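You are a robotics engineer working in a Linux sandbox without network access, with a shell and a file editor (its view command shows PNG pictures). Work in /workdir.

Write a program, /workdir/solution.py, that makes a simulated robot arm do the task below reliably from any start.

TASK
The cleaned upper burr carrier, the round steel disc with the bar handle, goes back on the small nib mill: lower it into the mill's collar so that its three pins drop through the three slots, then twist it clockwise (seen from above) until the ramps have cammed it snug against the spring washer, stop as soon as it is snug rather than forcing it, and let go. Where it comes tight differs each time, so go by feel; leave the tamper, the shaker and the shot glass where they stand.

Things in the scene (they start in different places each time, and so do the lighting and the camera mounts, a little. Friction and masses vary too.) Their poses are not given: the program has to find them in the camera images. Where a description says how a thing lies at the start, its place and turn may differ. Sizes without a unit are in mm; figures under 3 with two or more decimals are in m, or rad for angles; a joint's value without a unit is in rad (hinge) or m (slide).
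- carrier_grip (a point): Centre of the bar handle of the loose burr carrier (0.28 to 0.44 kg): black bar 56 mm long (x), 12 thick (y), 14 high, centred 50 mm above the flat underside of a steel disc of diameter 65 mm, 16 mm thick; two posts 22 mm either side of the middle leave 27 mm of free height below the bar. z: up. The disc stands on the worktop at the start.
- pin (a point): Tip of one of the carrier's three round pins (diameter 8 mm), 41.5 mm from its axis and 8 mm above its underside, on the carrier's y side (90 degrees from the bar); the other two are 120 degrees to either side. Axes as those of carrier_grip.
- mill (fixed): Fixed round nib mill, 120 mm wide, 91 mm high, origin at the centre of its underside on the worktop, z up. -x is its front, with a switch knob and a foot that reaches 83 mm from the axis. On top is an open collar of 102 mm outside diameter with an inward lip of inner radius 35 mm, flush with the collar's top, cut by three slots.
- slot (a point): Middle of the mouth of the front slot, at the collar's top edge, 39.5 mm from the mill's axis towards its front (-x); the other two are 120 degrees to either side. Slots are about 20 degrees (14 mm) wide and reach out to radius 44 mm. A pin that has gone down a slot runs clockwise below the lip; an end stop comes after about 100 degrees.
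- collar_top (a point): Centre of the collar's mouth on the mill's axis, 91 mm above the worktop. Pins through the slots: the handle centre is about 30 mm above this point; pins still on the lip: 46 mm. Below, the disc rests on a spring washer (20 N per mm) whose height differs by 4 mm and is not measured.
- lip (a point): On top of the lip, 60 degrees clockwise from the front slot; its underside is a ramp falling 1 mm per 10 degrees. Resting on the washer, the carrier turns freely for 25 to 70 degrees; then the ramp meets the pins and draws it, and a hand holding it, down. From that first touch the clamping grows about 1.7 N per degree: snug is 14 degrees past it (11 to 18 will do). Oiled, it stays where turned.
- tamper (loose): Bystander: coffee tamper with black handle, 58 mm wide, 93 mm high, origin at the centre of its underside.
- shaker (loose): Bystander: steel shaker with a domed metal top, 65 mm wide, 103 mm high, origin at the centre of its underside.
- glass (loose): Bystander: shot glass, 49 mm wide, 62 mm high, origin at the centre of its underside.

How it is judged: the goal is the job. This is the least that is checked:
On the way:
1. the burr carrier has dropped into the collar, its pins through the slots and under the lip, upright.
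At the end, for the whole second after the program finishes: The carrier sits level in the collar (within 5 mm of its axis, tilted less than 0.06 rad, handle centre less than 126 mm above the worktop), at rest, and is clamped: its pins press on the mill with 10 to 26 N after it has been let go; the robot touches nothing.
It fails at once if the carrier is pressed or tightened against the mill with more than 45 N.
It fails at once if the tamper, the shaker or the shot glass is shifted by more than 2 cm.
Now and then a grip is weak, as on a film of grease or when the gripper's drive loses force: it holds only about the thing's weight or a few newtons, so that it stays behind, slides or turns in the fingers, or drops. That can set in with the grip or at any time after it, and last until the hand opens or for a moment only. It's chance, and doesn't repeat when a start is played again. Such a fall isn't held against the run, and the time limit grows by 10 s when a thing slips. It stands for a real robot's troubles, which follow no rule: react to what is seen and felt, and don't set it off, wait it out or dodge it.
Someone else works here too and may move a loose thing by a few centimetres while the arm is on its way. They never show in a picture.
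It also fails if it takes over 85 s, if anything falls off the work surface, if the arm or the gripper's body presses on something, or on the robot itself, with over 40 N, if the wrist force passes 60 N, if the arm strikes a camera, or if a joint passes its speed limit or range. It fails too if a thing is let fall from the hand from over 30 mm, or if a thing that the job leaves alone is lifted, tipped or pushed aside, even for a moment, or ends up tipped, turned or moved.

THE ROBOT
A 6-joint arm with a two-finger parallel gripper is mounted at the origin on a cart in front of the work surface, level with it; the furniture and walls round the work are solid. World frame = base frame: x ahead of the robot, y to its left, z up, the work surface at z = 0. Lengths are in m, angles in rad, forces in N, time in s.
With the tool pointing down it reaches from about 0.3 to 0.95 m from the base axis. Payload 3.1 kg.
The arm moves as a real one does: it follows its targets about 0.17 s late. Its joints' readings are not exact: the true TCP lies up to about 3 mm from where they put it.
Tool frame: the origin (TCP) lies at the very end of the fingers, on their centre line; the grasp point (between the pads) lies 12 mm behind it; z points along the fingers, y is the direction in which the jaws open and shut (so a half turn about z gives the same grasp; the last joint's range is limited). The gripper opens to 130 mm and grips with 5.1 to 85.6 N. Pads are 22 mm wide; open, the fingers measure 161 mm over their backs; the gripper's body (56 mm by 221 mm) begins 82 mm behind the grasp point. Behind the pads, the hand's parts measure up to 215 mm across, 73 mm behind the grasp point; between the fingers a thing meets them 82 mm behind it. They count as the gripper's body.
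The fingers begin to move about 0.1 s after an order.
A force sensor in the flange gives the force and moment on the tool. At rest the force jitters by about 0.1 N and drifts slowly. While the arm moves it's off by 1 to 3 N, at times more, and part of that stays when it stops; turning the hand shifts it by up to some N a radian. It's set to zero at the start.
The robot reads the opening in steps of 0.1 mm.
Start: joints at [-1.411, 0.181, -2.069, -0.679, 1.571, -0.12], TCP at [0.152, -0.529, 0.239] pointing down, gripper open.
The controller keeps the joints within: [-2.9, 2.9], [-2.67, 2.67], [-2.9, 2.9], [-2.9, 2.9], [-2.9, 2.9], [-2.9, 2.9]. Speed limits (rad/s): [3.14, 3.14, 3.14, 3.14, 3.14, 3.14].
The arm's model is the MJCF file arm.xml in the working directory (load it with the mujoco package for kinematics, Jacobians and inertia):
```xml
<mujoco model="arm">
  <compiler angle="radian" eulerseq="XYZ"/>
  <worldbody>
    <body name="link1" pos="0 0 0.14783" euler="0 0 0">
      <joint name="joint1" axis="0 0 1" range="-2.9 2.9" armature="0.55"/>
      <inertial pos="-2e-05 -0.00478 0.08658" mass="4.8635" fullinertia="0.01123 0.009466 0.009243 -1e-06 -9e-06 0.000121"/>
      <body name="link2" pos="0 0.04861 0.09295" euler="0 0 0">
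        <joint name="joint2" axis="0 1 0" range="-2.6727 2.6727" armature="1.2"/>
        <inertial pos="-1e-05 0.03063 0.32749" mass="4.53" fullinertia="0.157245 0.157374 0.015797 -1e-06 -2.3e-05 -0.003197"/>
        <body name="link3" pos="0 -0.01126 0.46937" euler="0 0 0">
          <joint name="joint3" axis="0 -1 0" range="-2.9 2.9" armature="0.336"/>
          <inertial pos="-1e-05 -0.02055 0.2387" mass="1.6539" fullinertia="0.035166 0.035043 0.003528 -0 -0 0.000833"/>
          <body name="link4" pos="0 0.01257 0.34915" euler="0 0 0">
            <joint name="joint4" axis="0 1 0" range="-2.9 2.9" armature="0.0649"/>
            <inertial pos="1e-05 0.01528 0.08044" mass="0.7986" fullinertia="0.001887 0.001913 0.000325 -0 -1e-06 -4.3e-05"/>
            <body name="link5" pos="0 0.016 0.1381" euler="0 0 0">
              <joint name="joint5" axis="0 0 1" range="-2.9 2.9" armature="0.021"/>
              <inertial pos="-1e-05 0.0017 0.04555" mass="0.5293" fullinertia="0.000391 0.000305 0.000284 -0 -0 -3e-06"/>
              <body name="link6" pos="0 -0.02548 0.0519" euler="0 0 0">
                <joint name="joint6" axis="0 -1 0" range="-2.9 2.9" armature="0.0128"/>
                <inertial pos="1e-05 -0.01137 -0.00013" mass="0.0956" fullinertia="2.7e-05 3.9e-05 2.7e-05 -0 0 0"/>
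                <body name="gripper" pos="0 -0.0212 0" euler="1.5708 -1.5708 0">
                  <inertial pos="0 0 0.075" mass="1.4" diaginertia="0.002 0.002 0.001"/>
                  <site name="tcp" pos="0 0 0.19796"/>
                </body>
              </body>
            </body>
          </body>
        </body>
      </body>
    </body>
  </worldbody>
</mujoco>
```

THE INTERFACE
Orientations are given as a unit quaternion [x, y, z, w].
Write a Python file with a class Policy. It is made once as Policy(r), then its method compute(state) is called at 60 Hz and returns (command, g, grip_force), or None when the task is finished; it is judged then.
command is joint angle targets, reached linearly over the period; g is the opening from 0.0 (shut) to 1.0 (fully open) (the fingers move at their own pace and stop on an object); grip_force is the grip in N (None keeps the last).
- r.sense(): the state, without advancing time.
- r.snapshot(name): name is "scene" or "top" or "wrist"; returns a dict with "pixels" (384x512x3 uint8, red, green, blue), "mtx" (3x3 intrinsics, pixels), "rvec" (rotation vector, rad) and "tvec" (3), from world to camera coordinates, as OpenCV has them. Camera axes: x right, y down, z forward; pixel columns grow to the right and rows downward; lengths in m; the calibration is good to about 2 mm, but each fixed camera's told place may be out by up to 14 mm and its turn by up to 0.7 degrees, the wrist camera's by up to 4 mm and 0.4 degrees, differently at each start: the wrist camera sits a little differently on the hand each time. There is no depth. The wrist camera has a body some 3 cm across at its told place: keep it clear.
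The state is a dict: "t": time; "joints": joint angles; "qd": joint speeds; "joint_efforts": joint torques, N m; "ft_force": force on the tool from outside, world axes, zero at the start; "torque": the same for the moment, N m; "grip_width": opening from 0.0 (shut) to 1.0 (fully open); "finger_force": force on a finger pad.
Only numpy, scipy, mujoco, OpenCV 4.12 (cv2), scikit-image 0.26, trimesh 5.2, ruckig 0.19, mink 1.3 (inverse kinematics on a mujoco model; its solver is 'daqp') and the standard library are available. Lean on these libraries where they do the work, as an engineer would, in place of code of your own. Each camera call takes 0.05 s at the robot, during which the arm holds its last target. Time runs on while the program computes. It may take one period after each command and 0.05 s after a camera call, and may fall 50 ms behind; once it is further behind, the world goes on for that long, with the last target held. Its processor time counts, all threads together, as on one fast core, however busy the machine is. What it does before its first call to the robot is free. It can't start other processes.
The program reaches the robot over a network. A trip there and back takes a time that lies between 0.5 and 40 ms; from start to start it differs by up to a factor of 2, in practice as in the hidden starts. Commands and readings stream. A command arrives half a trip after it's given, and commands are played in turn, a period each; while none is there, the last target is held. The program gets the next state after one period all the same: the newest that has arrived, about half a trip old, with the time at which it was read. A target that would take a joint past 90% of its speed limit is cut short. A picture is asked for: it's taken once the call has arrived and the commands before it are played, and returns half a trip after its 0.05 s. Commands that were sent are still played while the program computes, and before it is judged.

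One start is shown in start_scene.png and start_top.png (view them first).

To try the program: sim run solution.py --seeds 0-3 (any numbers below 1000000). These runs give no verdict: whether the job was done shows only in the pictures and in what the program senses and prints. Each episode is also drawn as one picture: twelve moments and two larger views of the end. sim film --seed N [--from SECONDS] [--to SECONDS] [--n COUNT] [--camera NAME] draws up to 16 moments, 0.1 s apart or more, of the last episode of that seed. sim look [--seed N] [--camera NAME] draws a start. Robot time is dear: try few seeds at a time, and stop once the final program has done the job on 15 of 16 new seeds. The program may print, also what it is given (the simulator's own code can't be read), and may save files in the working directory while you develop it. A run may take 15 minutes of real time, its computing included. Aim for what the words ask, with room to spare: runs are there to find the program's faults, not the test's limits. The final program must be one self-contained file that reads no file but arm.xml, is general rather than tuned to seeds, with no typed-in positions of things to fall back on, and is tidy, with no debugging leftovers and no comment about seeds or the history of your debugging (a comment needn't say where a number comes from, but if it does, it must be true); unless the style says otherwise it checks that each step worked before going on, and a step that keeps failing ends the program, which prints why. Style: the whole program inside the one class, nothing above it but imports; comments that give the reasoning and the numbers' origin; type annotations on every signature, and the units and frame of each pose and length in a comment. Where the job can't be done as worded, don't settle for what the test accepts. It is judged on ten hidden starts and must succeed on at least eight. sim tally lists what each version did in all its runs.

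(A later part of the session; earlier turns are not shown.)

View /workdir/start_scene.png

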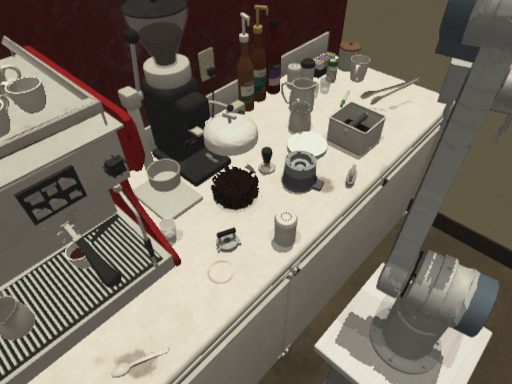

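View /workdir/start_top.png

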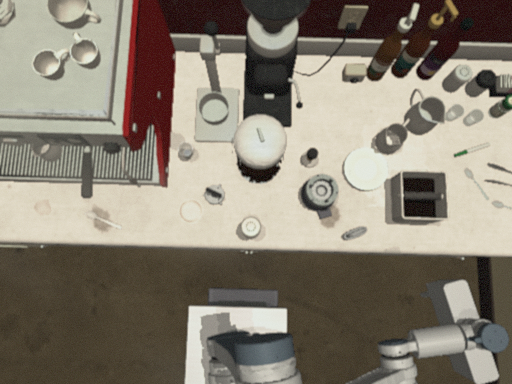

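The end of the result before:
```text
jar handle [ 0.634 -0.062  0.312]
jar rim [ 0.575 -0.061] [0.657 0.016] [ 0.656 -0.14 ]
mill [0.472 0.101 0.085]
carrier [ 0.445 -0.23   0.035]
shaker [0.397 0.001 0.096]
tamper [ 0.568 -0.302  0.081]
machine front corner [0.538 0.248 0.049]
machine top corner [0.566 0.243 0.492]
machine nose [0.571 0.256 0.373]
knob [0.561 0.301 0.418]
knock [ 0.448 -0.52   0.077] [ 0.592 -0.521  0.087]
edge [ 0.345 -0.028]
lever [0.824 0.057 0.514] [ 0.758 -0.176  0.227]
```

```bash
cd /workdir; cat > base.py <<'E'
import numpy as np, pickle, mujoco, cv2, time, mink, ruckig
from scipy.spatial.transform import Rotation as Rot
class Base:
    def __init__(s,r):
        s.r=r
        s.m=mujoco.MjModel.from_xml_path('arm.xml'); s.d=mujoco.MjData(s.m)
        s.cfg=mink.Configuration(s.m); s.task=mink.FrameTask('tcp','site',1.,1.)
        s.st=r.sense(); s.cfg.update(np.array(s.st['joints']))
        p,R=s.fk(s.st['joints']); s.x=np.r_[p,np.arctan2(R[1,0],R[0,0])]
        s.g=1.; s.f=40.; s.gen=s.main(); s.shots=[]; s.log=[]
    def fk(s,q):
        s.d.qpos[:]=q; mujoco.mj_kinematics(s.m,s.d); return s.d.site_xpos[0].copy(),s.d.site_xmat[0].reshape(3,3).copy()
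    def compute(s,st):
        s.st=st
        try: next(s.gen)
        except StopIteration: return None
        R=Rot.from_euler('xz',[np.pi,s.x[3]]).as_matrix()
        s.task.set_target(mink.SE3.from_rotation_and_translation(mink.SO3.from_matrix(R),s.x[:3]))
        for _ in range(2): s.cfg.integrate_inplace(mink.solve_ik(s.cfg,[s.task],1.,'daqp',damping=1e-8,limits=[]),1.)
        p,R=s.fk(st['joints'])
        s.log.append(np.r_[st['t'],s.x,p,np.arctan2(R[1,0],R[0,0]),st['ft_force'],st['torque'],st['grip_width'],st['finger_force']])
        return s.cfg.q.copy(),s.g,s.f
    def move(s,x,v=.3):
        o=ruckig.Ruckig(4,1/60);i=ruckig.InputParameter(4);u=ruckig.OutputParameter(4)
        i.current_position=list(s.x);i.target_position=list(x);i.max_velocity=[v]*3+[1.5];i.max_acceleration=[.8]*3+[3];i.max_jerk=[4]*3+[15]
        i.synchronization=ruckig.Synchronization.Phase
        while True:
            res=o.update(i,u); s.x=np.array(u.new_position); u.pass_to_input(i); yield
            if res!=ruckig.Result.Working: break
    def wait(s,t):
        for _ in range(int(t*60)): yield
    def snap(s,n='wrist'):
        c=s.r.snapshot(n); c['q']=np.array(s.st['joints']); c['x']=s.x.copy(); c['fk']=s.fk(c['q']); c['name']=n; s.shots.append(c); return c
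E
cat base.py > probe1.py; cat >> probe1.py <<'E'
class Policy(Base):
    def main(s):
        s.snap('top'); s.snap('scene'); s.snap()
        for x in [(.42,-.22,.33,0),(.42,.08,.33,0),(.42,.12,.2,0),(.42,.02,.2,0.5),(.42,-.15,.2,0),(.42,-.25,.2,-.8),(.42,-.06,.36,np.pi/2),(.42,-.06,.36,2.6)]:
            yield from s.move(x); yield from s.wait(.5); c=s.snap()
            p,R=c['fk'];Rc=cv2.Rodrigues(np.array(c['rvec']))[0]; pc=-Rc.T@np.ravel(c['tvec'])
            print(((p-s.x[:3])*1e3).round(2),(R.T@(pc-p)*1e3).round(2),np.degrees(Rot.from_matrix(R.T@Rc.T).as_rotvec()).round(3),s.st['ft_force'].round(2),s.st['torque'].round(3))
        pickle.dump((s.shots,np.array(s.log)),open('d/p1_%d.pk'%int(time.time()*1000),'wb'))
E
sim run probe1.py --seeds 0; sim run probe1.py --seeds 24; python -c "
import cv2,numpy as np,pickle,glob
for k,f in enumerate(sorted(glob.glob('d/p1*'))):
  S,L=pickle.load(open(f,'rb'))
  ims=[c['pixels'][...,::-1] for c in S[2:]]
  cv2.imwrite(f'm{k}.png',np.vstack([np.hstack(ims[i:i+3]) for i in range(0,9,3)]))
"
```

View /workdir/m0.png

View /workdir/m1.png

```text
seed 0: ran (17.33 s)
  peaks (forces smoothed over 0.04 s; joint_speed as a share of its limit): {'wrist_N': 2.07, 'joint_speed': 0.45}
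  printed:
    [-0.14  0.04 -0.13] [  69.03  -18.33 -178.59] [-10.668 -10.722  89.505] [-9.07 -4.16 -0.6 ] [-0.135  0.309  0.075]
    [-0.14 -0.06 -0.12] [  69.02  -18.33 -178.61] [-10.667 -10.719  89.504] [-8.76 -4.34 -0.36] [-0.174  0.303  0.087]
    [0.2  0.06 0.27] [  69.01  -18.32 -178.59] [-10.669 -10.721  89.507] [-8.49 -4.    0.24] [-0.147  0.285  0.062]
    [-0.03 -0.21 -0.1 ] [  69.03  -18.37 -178.63] [-10.667 -10.718  89.5  ] [-9.23 -7.56 -0.74] [-0.257  0.303  0.104]
    [-0.01  0.12  0.03] [  69.01  -18.35 -178.6 ] [-10.666 -10.723  89.503] [-8.82 -3.77 -0.05] [-0.128  0.306  0.081]
    [-0.04 -0.02  0.01] [  69.02  -18.34 -178.61] [-10.665 -10.721  89.504] [-4.24  0.36 -0.07] [0.029 0.141 0.031]
    [ 0.04  0.24 -0.12] [  69.    -18.35 -178.61] [-10.67  -10.721  89.506] [ -5.22 -14.7   -0.34] [-0.5    0.168  0.156]
    [0.   0.06 0.01] [  69.01  -18.34 -178.59] [-10.665 -10.719  89.502] [  2.84 -14.03  -0.48] [-0.487 -0.104  0.121]
seed 0 drawn, picture: /workdir/pics/film_2_0.png
1 run
seed 24: ran (17.34 s)
  peaks (forces smoothed over 0.04 s; joint_speed as a share of its limit): {'wrist_N': 2.08, 'joint_speed': 0.45}; upsets: ['carrier was moved 35 mm at 5.2 s']
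  printed:
    [-0.14  0.02 -0.13] [  69.03  -18.35 -178.59] [-10.668 -10.722  89.501] [ 0.38 -2.72 -0.24] [-0.023 -0.003  0.078]
    [-0.14 -0.07 -0.14] [  69.01  -18.33 -178.63] [-10.666 -10.718  89.506] [ 0.59 -3.17 -0.27] [-0.005 -0.011  0.08 ]
    [0.19 0.04 0.26] [  69.02  -18.34 -178.61] [-10.667 -10.722  89.504] [ 1.17 -2.82  0.37] [-0.026  0.01   0.083]
    [-0.05 -0.18 -0.12] [  69.03  -18.34 -178.65] [-10.666 -10.712  89.504] [ 2.11 -2.25 -0.16] [-0.015 -0.014  0.097]
    [-0.01  0.13  0.02] [  69.01  -18.35 -178.61] [-10.668 -10.72   89.501] [ 0.97 -1.97  0.24] [-0.014  0.007  0.062]
    [-0.   -0.    0.03] [  69.02  -18.31 -178.58] [-10.672 -10.721  89.507] [ 0.01 -0.62  0.  ] [-0.001  0.012  0.005]
    [ 0.03  0.22 -0.11] [  69.02  -18.34 -178.61] [-10.668 -10.722  89.503] [ 4.27 -1.84 -0.18] [ 0.    -0.019  0.132]
    [0.02 0.06 0.01] [  69.03  -18.35 -178.6 ] [-10.665 -10.719  89.501] [ 4.3   0.8  -0.36] [ 0.033 -0.023  0.096]
seed 24 drawn, picture: /workdir/pics/film_3_24.png
1 run
```

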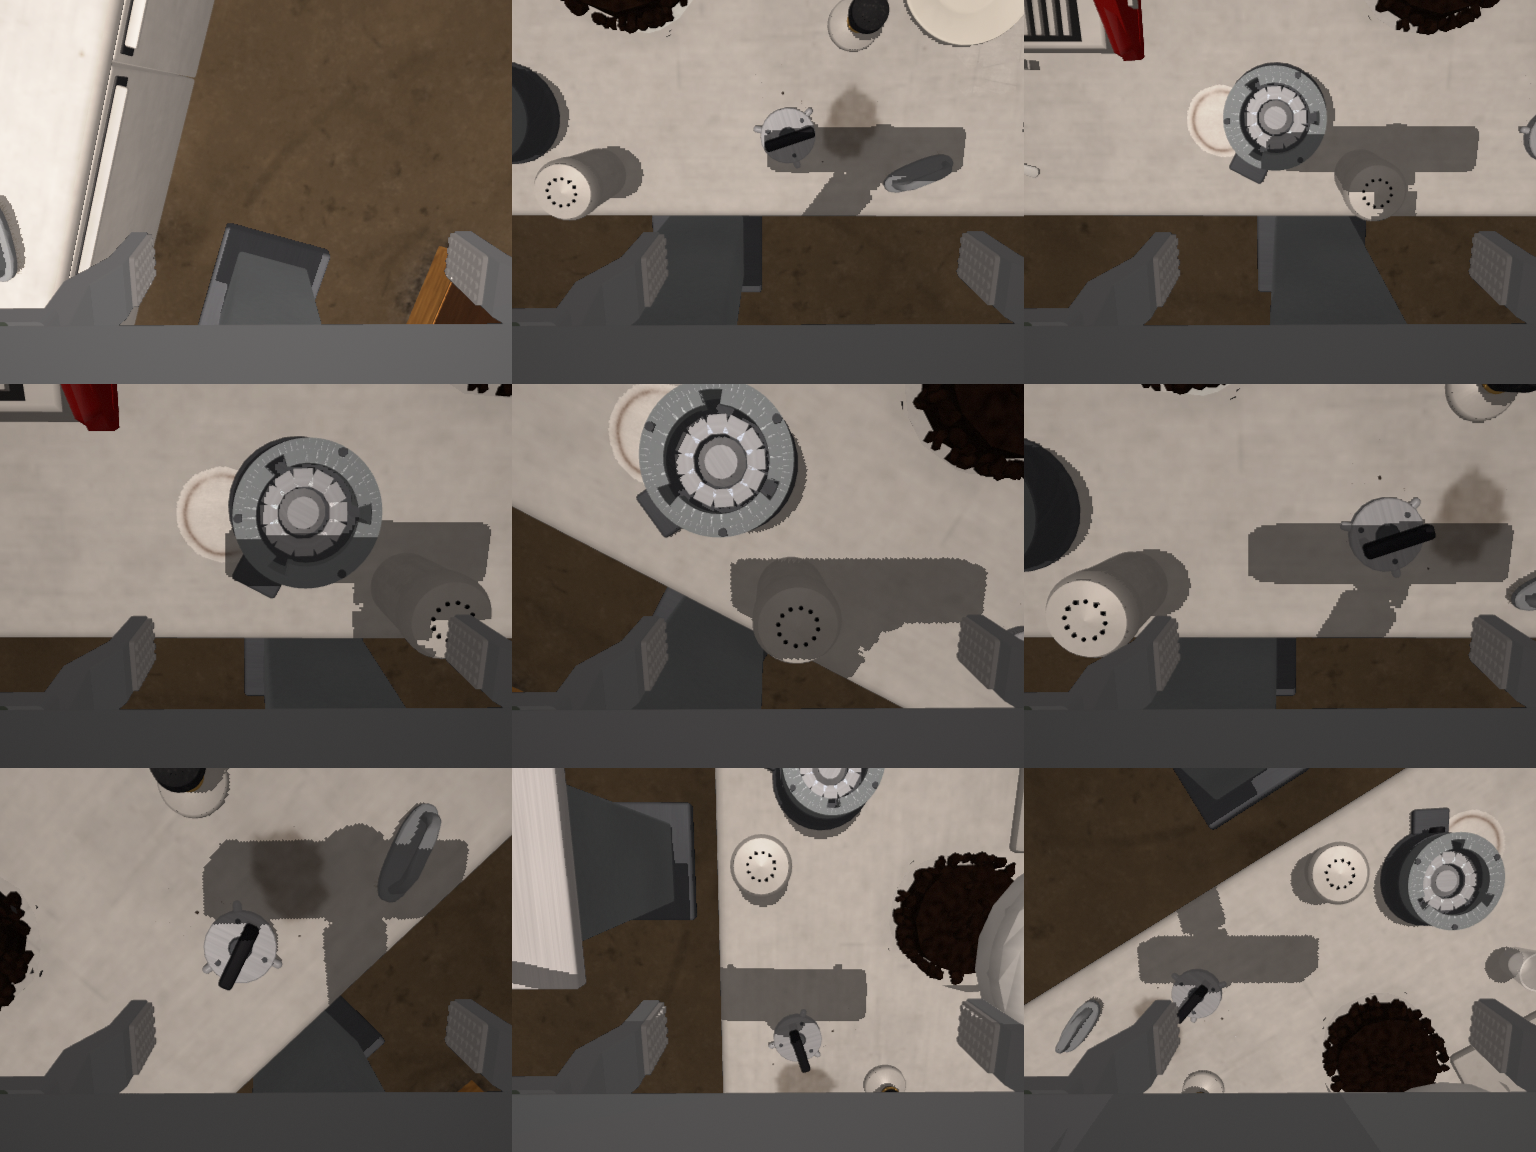

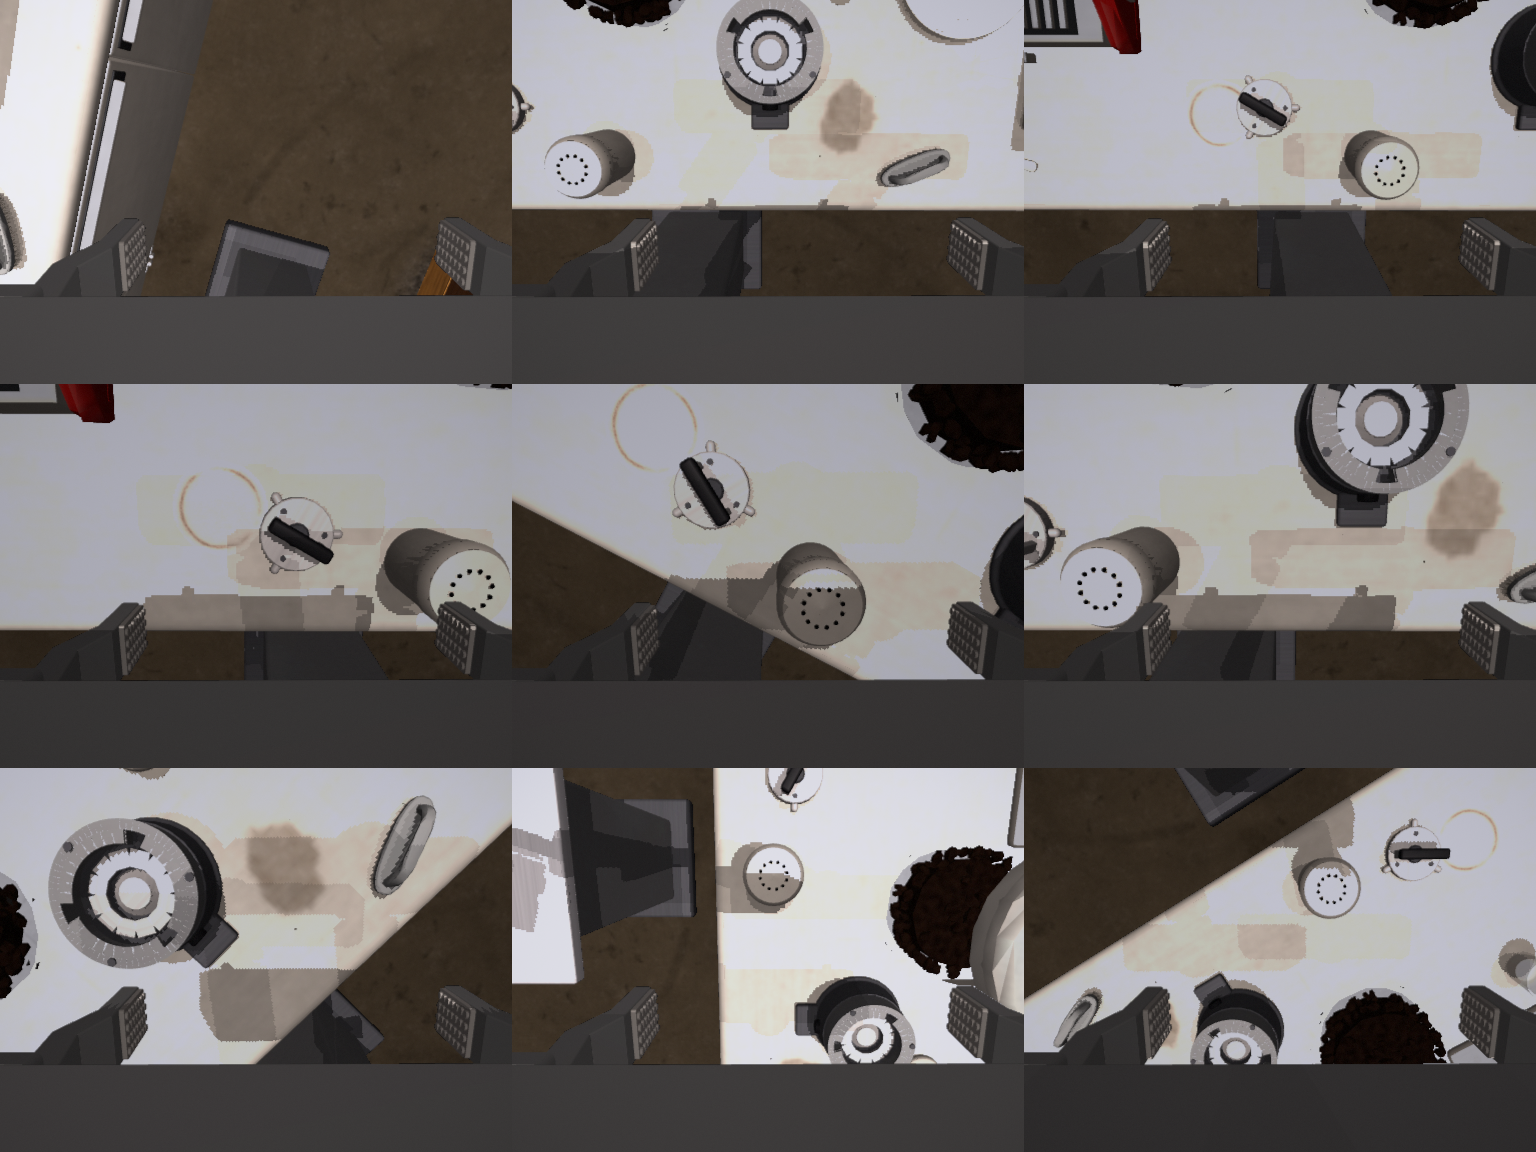

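```bash
cd /workdir; cat > rect.py <<'E'
import cv2,numpy as np,pickle,glob
def P(c): return c['mtx']@np.c_[cv2.Rodrigues(np.array(c['rvec']))[0],np.ravel(c['tvec'])]
def rect(c,px,z,half=.07,n=700):
    p=P(c);H=np.c_[p[:,0],p[:,1],p[:,2]*z+p[:,3]];x=np.linalg.solve(H,[*px,1]);x=x[:2]/x[2]; print(x)
    s=2*half/n; A=np.array([[0,-s,x[0]+half],[-s,0,x[1]+half],[0,0,1]])
    return cv2.warpPerspective(c['pixels'][...,::-1].copy(),H@A,(n,n),flags=cv2.INTER_CUBIC|cv2.WARP_INVERSE_MAP)
if __name__=='__main__':
  f=sorted(glob.glob('d/p1*')); A=pickle.load(open(f[0],'rb'))[0][2:]; B=pickle.load(open(f[1],'rb'))[0][2:]
  cv2.imwrite('a.png',np.vstack([np.hstack([rect(A[3],(306,128),.091),rect(B[6],(125,126),.091)]),np.hstack([rect(A[6],(240,178),.016),rect(B[4],(199,106),.016)])]))
E
python rect.py
```

View /workdir/a.png

```text
[0.46422168 0.10629862]
[ 0.53012528 -0.20621745]
[ 0.44063386 -0.22099699]
[0.43577935 0.10728505]
```

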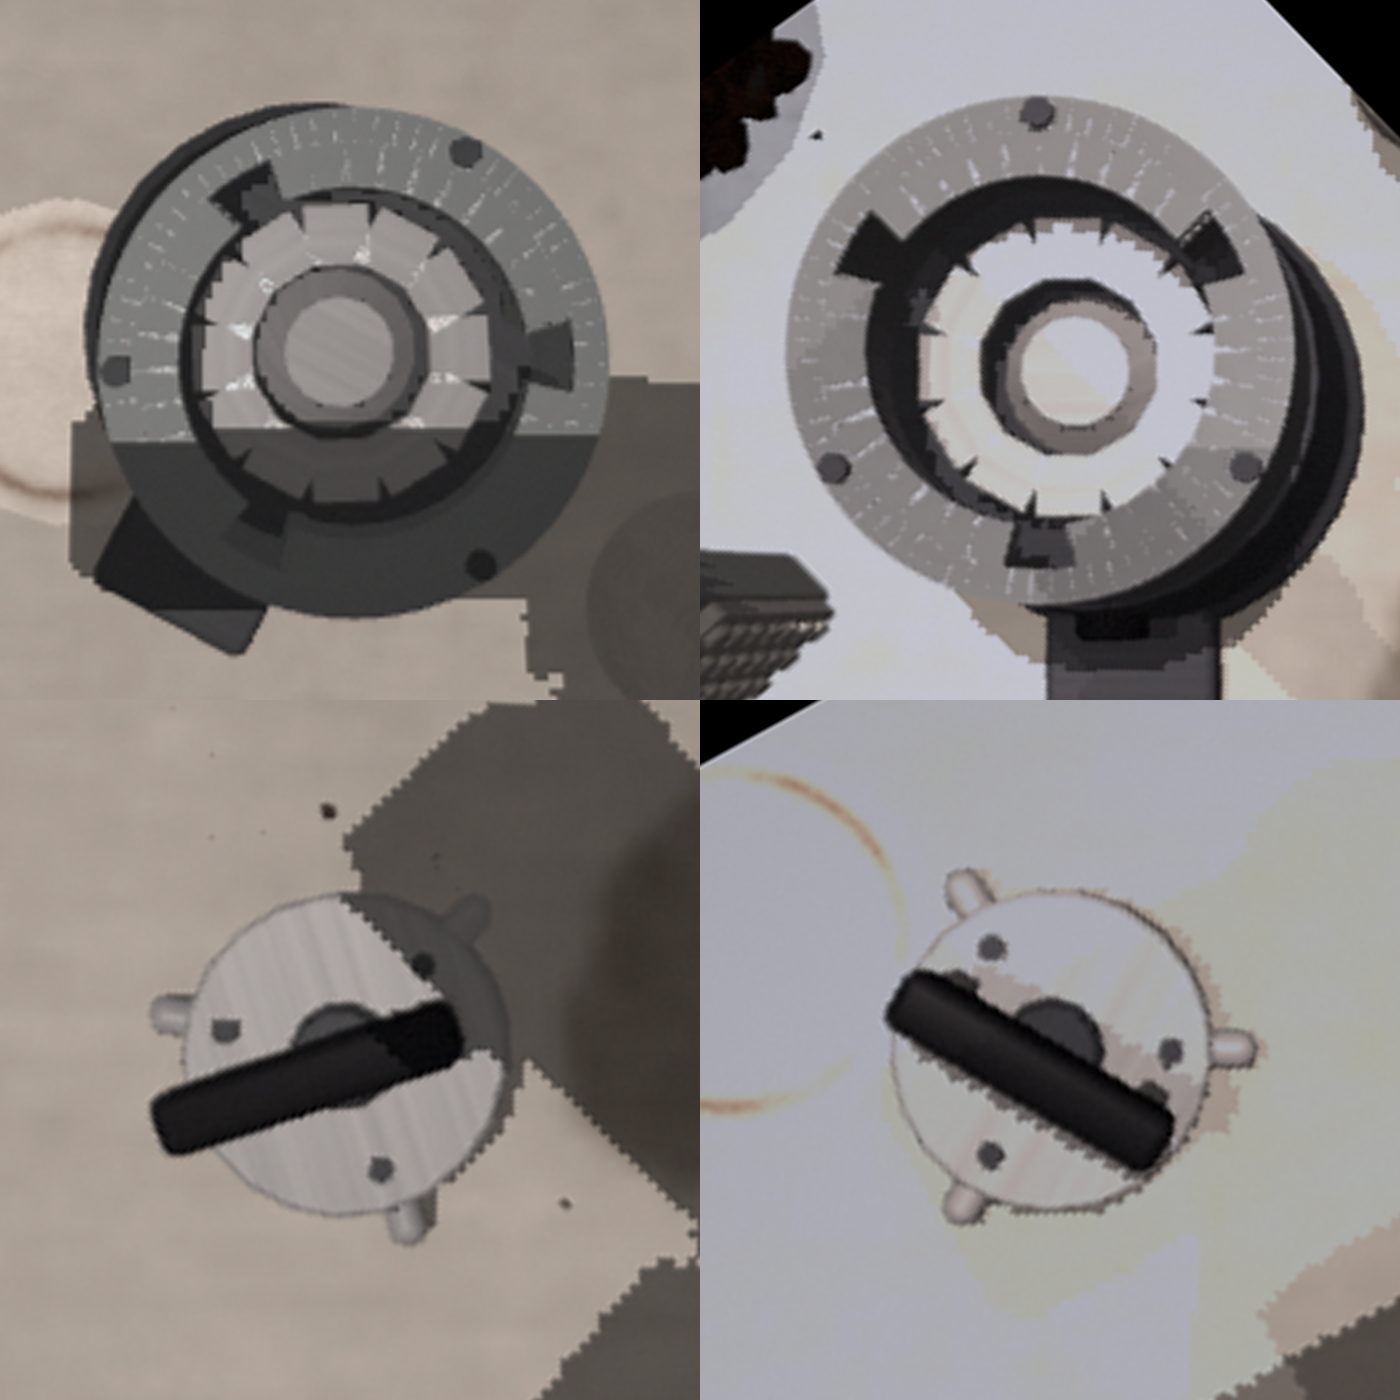

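```bash
cd /workdir; cat > vis.py <<'E'
import cv2, numpy as np
from scipy.ndimage import map_coordinates
from scipy.optimize import least_squares
from scipy.spatial.transform import Rotation
class Vis:
    def __init__(self):
        self.mount_error=np.zeros(7)
        self.mill_edges,self.carrier_edges=self._edge_models()
    @staticmethod
    def _pose(xyz, yaw=0.):
        T=np.eye(4); T[:3,:3]=Rotation.from_euler('z',yaw).as_matrix(); T[:3,3]=xyz; return T
    @staticmethod
    def _nudge(T,d):
        D=np.eye(4); D[:3,:3]=cv2.Rodrigues(np.array(d[3:6],float))[0]; D[:3,3]=d[:3]; return T@D
    @staticmethod
    def _edge_models():
        def arc(centre,radius,z,degrees,sign,lean=0.):
            a=np.radians(degrees); n=np.c_[np.cos(a),np.sin(a)]
            return np.c_[centre+radius*n,np.tile([z],(len(a),1)),n,np.tile([sign,lean],(len(a),1))]
        def line(start,end,z,count,normal,sign,lean=0.):
            return np.c_[np.linspace(start,end,count),np.tile([z,*normal,sign,lean],(count,1))]
        def thrice(rows,first):
            out=[]
            for a in np.radians(first+np.array([0,120,240])):
                R=Rotation.from_euler('z',a).as_matrix()[:2,:2]; r=np.vstack(rows)
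                r[:,:2]=r[:,:2]@R.T; r[:,3:5]=r[:,3:5]@R.T; out.append(r)
            return np.vstack(out)
        o=np.zeros(2)
        mill=thrice([arc(o,51,0,np.arange(0,120,6),0),arc(o,35,0,np.arange(15,106,6),1),arc(o,44,0,np.array([-5,0,5]),1),
            line((36.5,5.5),(42,6.6),0,4,(-.2,.98),1),line((36.5,-5.5),(42,-6.6),0,4,(-.2,-.98),1),
            arc(np.array([23.75,41.14]),3,0,np.arange(0,360,45),1)],180)
        disc=thrice([arc(o,32.5,16,np.arange(12,109,6),0),arc(np.array([24,0]),2.7,16,np.arange(0,360,45),1),arc(o,10,16,np.arange(0,120,20),1),
            line((34.5,4),(37.5,4),8,2,(0,1),0),line((34.5,-4),(37.5,-4),8,2,(0,-1),0),arc(np.array([37.5,0]),4,8,np.array([-50,-20,20,50]),0)],90)
        bar=[line((-24,6*s),(24,6*s),50,14,(0,s),1,4) for s in(1,-1)]+[line((28*s,-3),(28*s,3),50,4,(s,0),1,4) for s in(1,-1)]
        unit=np.array([1e-3,1e-3,1e-3,1,1,1,1e-3])
        return mill*unit,np.vstack([disc,*bar])*unit
    def _view(self,shot,tool,opening):
        cam=np.eye(4); cam[:3,:3]=cv2.Rodrigues(np.array(shot['rvec'],float))[0]; cam[:3,3]=np.ravel(shot['tvec'])
        grey=cv2.GaussianBlur(shot['pixels'].astype(np.float32).mean(2),(0,0),.6)
        return dict(grey=grey,K=np.array(shot['mtx']),camera=np.linalg.inv(cam),tool=tool,opening=opening)
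    def _projection(self,view,err):
        K=view['K'].copy(); K[[0,1],[0,1]]*=1+err[6]
        return K@np.linalg.inv(self._nudge(view['camera'],err))[:3]
    @staticmethod
    def _project(P,X):
        h=X@P[:,:3].T+P[:,3]; return h[:,:2]/h[:,2:]
    @staticmethod
    def _hidden(points,eye,low,high):
        ray=eye-points; ray[np.abs(ray)<1e-9]=1e-9
        a,b=(np.array(low)-points)/ray,(np.array(high)-points)/ray
        enter,leave=np.minimum(a,b).max(1),np.maximum(a,b).min(1)
        return (enter<leave)&(leave>0)
    def _visible(self,view,edges,pose):
        eye=self._nudge(view['camera'],self.mount_error)[:,3]
        local=(np.linalg.inv(pose)@eye)[:3]
        X=edges[:,:3].copy()
        X[:,2]-=edges[:,6]*np.sign(((local-X)[:,:2]*edges[:,3:5]).sum(1))
        hid=np.zeros(len(X),bool)
        if edges is self.carrier_edges:
            hid=(X[:,2]<.03)&(self._hidden(X,local,(-.029,-.007,.044),(.029,.007,.056))
               |self._hidden(X,local,(.017,-.005,.017),(.027,.005,.044))|self._hidden(X,local,(-.027,-.005,.017),(-.017,.005,.044)))
            top=X+(local-X)*((.016-X[:,2])/(local[2]-X[:,2]))[:,None]
            hid|=(X[:,2]<.012)&(np.hypot(top[:,0],top[:,1])<.0335)
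        T=np.linalg.inv(view['tool']); M=T@pose; Xt=X@M[:3,:3].T+M[:3,3]; e=(T@eye)[:3]; h=view['opening']/2
        for lo,hi in(((-.013,h-.001,-.1),(.013,h+.018,.001)),((-.013,-h-.018,-.1),(.013,-h+.001,.001)),((-.1,-.12,-.13),(.03,.12,-.092))):
            hid|=self._hidden(Xt,e,lo,hi)
        return X,~hid
    def _match(self,view,edges,pose,reach):
        X,ok=self._visible(view,edges,pose)
        P=self._projection(view,self.mount_error)@pose
        uv=self._project(P,X)
        ok&=(uv>3).all(1)&(uv<np.array(view['grey'].shape[::-1])-4).all(1)
        X,uv,E=X[ok],uv[ok],edges[ok]
        t=self._project(P,X+1e-4*np.c_[-E[:,4],E[:,3],0*E[:,3]])-uv; t/=np.linalg.norm(t,axis=1,keepdims=True)
        n=np.c_[-t[:,1],t[:,0]]
        s=np.arange(-reach-1,reach+1.01,.25)
        at=uv[:,None,None]+s[None,:,None,None]*n[:,None,None]+np.array([-.7,0,.7])[:,None]*t[:,None,None]
        g=map_coordinates(view['grey'],[at[...,1],at[...,0]],order=1,mode='nearest')
        prof=g.mean(2); across=prof[:,4:]-prof[:,:-4]; along=(g[:,2:-2,2]-g[:,2:-2,0])/1.4; s=s[2:-2]
        across=np.where(E[:,5:6]>0,across,np.abs(across))
        mid=across[:,1:-1]; contrast=mid/(prof[:,3:-3]+10)
        peak=(mid>=across[:,:-2])&(mid>across[:,2:])&(contrast>.015)&(mid>1.5*np.abs(along[:,1:-1]))
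        merit=peak*np.sqrt(np.clip(contrast,0,.15))*np.exp(-.5*(s[1:-1]/reach)**2)
        k=merit.argmax(1); i=np.arange(len(k)); found=merit[i,k]>0
        a,b,c=across[i,k],across[i,k+1],across[i,k+2]
        off=s[k+1]+.125*(c-a)/np.maximum(2*b-a-c,1e-6)
        return X[found],n[found],(uv+off[:,None]*n)[found],np.where(found,off,np.inf),np.flatnonzero(ok)
    def _fit(self,views,edges,pose,sigma,calibrate=False,reaches=(4,2.5,1.5,1.5)):
        sig=np.r_[sigma,[.003]*3,[.005]*3,.005][:13 if calibrate else 6]
        x=np.r_[np.zeros(6),self.mount_error][:len(sig)]/sig
        for reach in reaches:
            found=[self._match(v,edges,self._nudge(pose,x[:6]*sig[:6]),reach) for v in views]
            def residual(x):
                d=x*sig; T=self._nudge(pose,d); err=d[6:] if calibrate else self.mount_error
                r=np.concatenate([((self._project(self._projection(v,err)@T,f[0])-f[2])*f[1]).sum(1) for v,f in zip(views,found)])
                c=reach/4
                return np.r_[np.sign(r)*c*np.sqrt(np.log1p((r/c)**2))/.7,x]
            x=least_squares(residual,x,method='lm',max_nfev=8*len(x),xtol=1e-3,ftol=1e-4).x
            if calibrate: self.mount_error=(x*sig)[6:]
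        pose=self._nudge(pose,x[:6]*sig[:6])
        off=np.concatenate([self._match(v,edges,pose,1.5)[3] for v in views])
        return pose,float((np.abs(off)<.8).sum()/max(len(off),.4*len(edges)*len(views)))
    def _search(self,view,edges,z,centre,half,count=3):
        cell=.0015; pad=40; n=(2*np.array(half)/cell).astype(int)+1
        corner=np.array(centre)-np.array(half)
        P=self._projection(view,self.mount_error); fields={}; maps={}
        for level in np.unique(edges[:,2]):
            o=corner-pad*cell
            H=P@np.array([[cell,0,o[0]],[0,cell,o[1]],[0,0,z+level],[0,0,1]])
            fine=H@np.array([[.5,0,-.25],[0,.5,-.25],[0,0,1]])
            g=cv2.warpPerspective(np.log(view['grey']+10),fine,tuple(2*(n+2*pad)),flags=cv2.INTER_LINEAR|cv2.WARP_INVERSE_MAP,borderMode=cv2.BORDER_REPLICATE)
            g=cv2.resize(g,tuple(n+2*pad),interpolation=cv2.INTER_AREA)
            gx,gy=cv2.Sobel(g,cv2.CV_32F,1,0,scale=.125),cv2.Sobel(g,cv2.CV_32F,0,1,scale=.125)
            norm=np.sqrt(gx*gx+gy*gy+.025**2); fields[level]=gx/norm,gy/norm
        def response(level,signed,k):
            if (level,signed,k) not in maps:
                a=k*np.pi/12; gx,gy=fields[level]; c=gx*float(np.cos(a))+gy*float(np.sin(a))
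                c=c*np.abs(c) if signed else 2*c*c-gx*gx-gy*gy
                maps[level,signed,k]=cv2.GaussianBlur(c,(3,3),.7)
            return maps[level,signed,k]
        best=np.full(n[::-1],-np.inf,np.float32); turn=np.zeros(n[::-1])
        for yaw in np.radians(np.arange(0,360,5) if edges is self.carrier_edges else np.arange(-60,60,4)):
            R=self._pose((0,0,0),yaw)[:2,:2]
            ij=np.rint(edges[:,:2]@R.T/cell).astype(int)+pad
            ks=np.rint((np.arctan2(edges[:,4],edges[:,3])+yaw)*12/np.pi).astype(int)%24
            total=np.zeros_like(best)
            for (i,j),k,e in zip(ij,ks,edges): total+=response(e[2],e[5]>0,k)[j:j+n[1],i:i+n[0]]
            turn[total>best]=yaw; best=np.maximum(best,total)
        out=[]
        for _ in range(count):
            j,i=np.unravel_index(best.argmax(),best.shape)
            out.append((self._pose((*(corner+cell*np.array([i,j])),z),turn[j,i]),best[j,i]/len(edges)))
            cv2.circle(best,(int(i),int(j)),12,-1e3,-1)
        return out
E
cat > tv.py <<'E'
from vis import *
import pickle,glob,time
cv2.setNumThreads(1)
np.set_printoptions(precision=2,suppress=True,linewidth=150)
def draw(V,v,edges,pose,pix):
    X,n,uv,off,idx=V._match(v,edges,pose,1.5)
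    P=V._projection(v,V.mount_error)@pose; Xa,ok=V._visible(v,edges,pose); m=V._project(P,Xa[idx])
    c=V._project(P,edges[:,:3]); lo=c.min(0)-8; S=500/(np.ptp(c,axis=0).max()+16)
    im=cv2.warpAffine(pix[...,::-1].copy(),np.array([[S,0,-lo[0]*S],[0,S,-lo[1]*S]]),(500,500),flags=cv2.INTER_CUBIC)
    for p,o in zip(m,off): cv2.circle(im,tuple(int(round(a)) for a in (p-lo)*S),2,(0,255,0) if abs(o)<.8 else (0,0,255),-1)
    return im
def pr(T): return np.r_[T[:3,3]*1e3,np.degrees(Rotation.from_matrix(T[:3,:3]).as_euler('xyz'))]
if __name__=='__main__':
 ims=[]
 for f in sorted(glob.glob('d/p1*')):
  S=pickle.load(open(f,'rb'))[0][3:]; V=Vis(); vs=[]
  for c in S:
    T=np.eye(4);T[:3,3],T[:3,:3]=c['fk']; vs.append(V._view(c,T,.13))
  for name,E,z in(('mill',V.mill_edges,.091),('car',V.carrier_edges,0)):
    good=[]
    for k,v in enumerate(vs):
        t=time.time();c=V._search(v,E,z,(.48,-.07),(.15,.33));t1=time.time()
        fs=[V._fit([v],E,p,[.01,.01,.003,.003,.003,.1]) for p,s in c]
        print(name,k,np.array([s for p,s in c]),np.array([s for p,s in fs]),pr(fs[0][0]),round(t1-t,2),round(time.time()-t1,2))
        if fs[0][1]>.6: good.append(k); p0=fs[0][0]
    if name=='mill':
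        p,s=V._fit([vs[k] for k in good],E,p0,[.01,.01,.003,.005,.005,.1],True,(10,6,4,2.5,1.5,1.5)); print('cal',s,pr(p),V.mount_error*1e3)
        for k in good: print(k,pr(V._fit([vs[k]],E,p,[.01,.01,.0001,.0001,.0001,.1])[0]))
    for k in good[1:4]: ims.append(draw(V,vs[k],E,V._fit([vs[k]],E,p if name=='mill' else p0,[.01,.01,.003,.003,.003,.1])[0],S[k]['pixels']))
 ims+=[ims[0]*0]*12
 cv2.imwrite('a.png',np.vstack([np.hstack(ims[i:i+3]) for i in range(0,12,3)]))
E
python tv.py
```

View /workdir/a.png

```text
mill 0 [0.25 0.25 0.21] [0.18 0.37 0.29] [587.53 -67.88  90.45  -0.     0.    17.06] 0.46 0.24
mill 1 [0.79 0.26 0.24] [0.91 0.14 0.16] [461.22 106.58  91.22  -0.     0.01 -28.15] 0.49 0.27
mill 2 [0.79 0.21 0.21] [0.93 0.12 0.16] [461.84 105.74  91.96  -0.01   0.01 -28.16] 0.41 0.31
mill 3 [0.75 0.24 0.22] [0.93 0.14 0.21] [462.13 105.11  92.2    0.     0.01 -28.33] 0.48 0.22
mill 4 [0.26 0.21 0.2 ] [0.28 0.22 0.1 ] [459.79  44.83  93.65  -0.01   0.   -37.92] 0.43 0.29
mill 5 [0.19 0.19 0.17] [0.15 0.1  0.17] [574.27 -93.86  91.27  -0.     0.   -48.45] 0.6 0.43
mill 6 [0.33 0.25 0.23] [0.85 0.35 0.12] [463.19 103.38  90.55  -0.     0.   -28.08] 0.38 0.28
mill 7 [0.67 0.26 0.26] [0.87 0.23 0.35] [466.63 103.78  89.74  -0.02   0.01 -28.03] 0.45 0.21
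cal 0.8964088397790055 [463.75 105.79  91.31  -0.17  -0.05 -28.08] [-1.34 -0.6   1.52  4.97  5.37 -1.62 -2.19]
1 [463.76 105.79  91.29  -0.17  -0.05 -27.97]
2 [463.78 105.65  91.28  -0.17  -0.05 -28.02]
3 [463.67 105.88  91.29  -0.17  -0.05 -28.14]
6 [463.59 106.09  91.31  -0.17  -0.05 -27.83]
7 [463.98 105.74  91.3   -0.17  -0.05 -27.94]
car 0 [0.63 0.26 0.25] [0.85 0.2  0.18] [ 440.76 -221.9     2.77   -0.07    0.01  109.13] 2.23 0.34
car 1 [0.29 0.27 0.22] [0.29 0.24 0.2 ] [452.86 114.41  -1.19   0.    -0.    51.22] 1.34 0.31
car 2 [0.3  0.3  0.24] [0.23 0.19 0.2 ] [447.29 104.32   1.91  -0.01  -0.   -59.15] 1.49 0.42
car 3 [0.3  0.3  0.26] [0.23 0.18 0.2 ] [ 449.91  111.32    1.45   -0.     -0.02 -150.11] 1.1 0.28
car 4 [0.59 0.26 0.24] [0.84 0.25 0.07] [ 439.99 -223.08   -0.63   -0.04   -0.    108.64] 1.3 0.25
car 5 [0.57 0.23 0.23] [0.81 0.16 0.25] [ 440.87 -221.79    0.16   -0.07   -0.    108.42] 1.2 0.3
car 6 [0.57 0.27 0.26] [0.86 0.18 0.41] [ 439.84 -224.01   -0.06    0.      0.    109.63] 1.13 0.37
car 7 [0.53 0.33 0.28] [0.89 0.22 0.3 ] [ 439.83 -224.59    0.22    0.03   -0.    108.49] 1.12 0.22
mill 0 [0.7  0.26 0.26] [0.97 0.17 0.21] [ 527.62 -200.02   89.44    0.01    0.01   -0.13] 1.48 0.2
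mill 1 [0.27 0.26 0.24] [0.28 0.18 0.23] [ 508.71 -149.64   91.29    0.01    0.     38.2 ] 0.45 0.32
mill 2 [0.19 0.17 0.16] [0.09 0.12 0.03] [567.96 218.68  91.51   0.     0.   -31.67] 0.47 0.3
mill 3 [0.24 0.23 0.18] [0.12 0.27 0.13] [ 503.44 -139.27   90.26   -0.     -0.     56.9 ] 0.4 0.21
mill 4 [0.43 0.23 0.21] [0.83 0.2  0.08] [ 527.48 -200.9    89.53   -0.      0.01   -0.08] 0.42 0.21
mill 5 [0.68 0.24 0.22] [0.81 0.13 0.16] [ 530.27 -203.99   90.52    0.01   -0.     -0.17] 0.42 0.24
mill 6 [0.36 0.31 0.3 ] [0.71 0.31 0.18] [ 518.19 -202.43   89.81   -0.01    0.01    0.08] 0.43 0.2
mill 7 [0.29 0.29 0.27] [0.34 0.26 0.27] [ 494.73 -185.92   90.24   -0.     -0.    -40.65] 0.41 0.21
cal 0.1983640081799591 [ 522.97 -203.75   85.4     0.04   -0.03    0.04] [ 1.55  1.06 -4.28  4.25  2.46  3.33 -1.05]
0 [ 523.7  -202.97   85.4     0.04   -0.03    0.91]
4 [ 522.99 -203.69   85.4     0.04   -0.03   -0.05]
5 [ 521.82 -205.25   85.4     0.04   -0.02   -1.42]
6 [ 522.95 -203.79   85.41    0.04   -0.03   -0.3 ]
car 0 [0.3  0.3  0.27] [0.28 0.21 0.28] [ 522.75 -206.47    0.91    0.01    0.01 -134.6 ] 1.76 0.31
car 1 [0.63 0.28 0.25] [0.83 0.24 0.23] [471.64 117.16   5.71  -0.01   0.    59.67] 1.22 0.25
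car 2 [0.63 0.22 0.22] [0.74 0.18 0.22] [438.49 102.28  -0.93  -0.03   0.03  59.69] 1.14 0.26
car 3 [0.6  0.26 0.24] [0.86 0.16 0.29] [438.26 105.56   4.26  -0.05  -0.01  59.51] 1.17 0.24
car 4 [0.32 0.28 0.25] [0.2  0.14 0.11] [ 530.33 -226.7     1.83   -0.     -0.     33.28] 1.05 0.38
car 5 [0.32 0.27 0.27] [0.22 0.24 0.41] [ 541.11 -181.81   -0.67   -0.01    0.01  108.58] 1.18 0.25
car 6 [0.3  0.3  0.27] [0.69 0.2  0.38] [430.73 107.42   0.8    0.01   0.01  64.6 ] 1.23 0.24
car 7 [0.54 0.3  0.28] [0.87 0.25 0.35] [429.86 104.17   0.74   0.01  -0.03  59.51] 1.17 0.27
```

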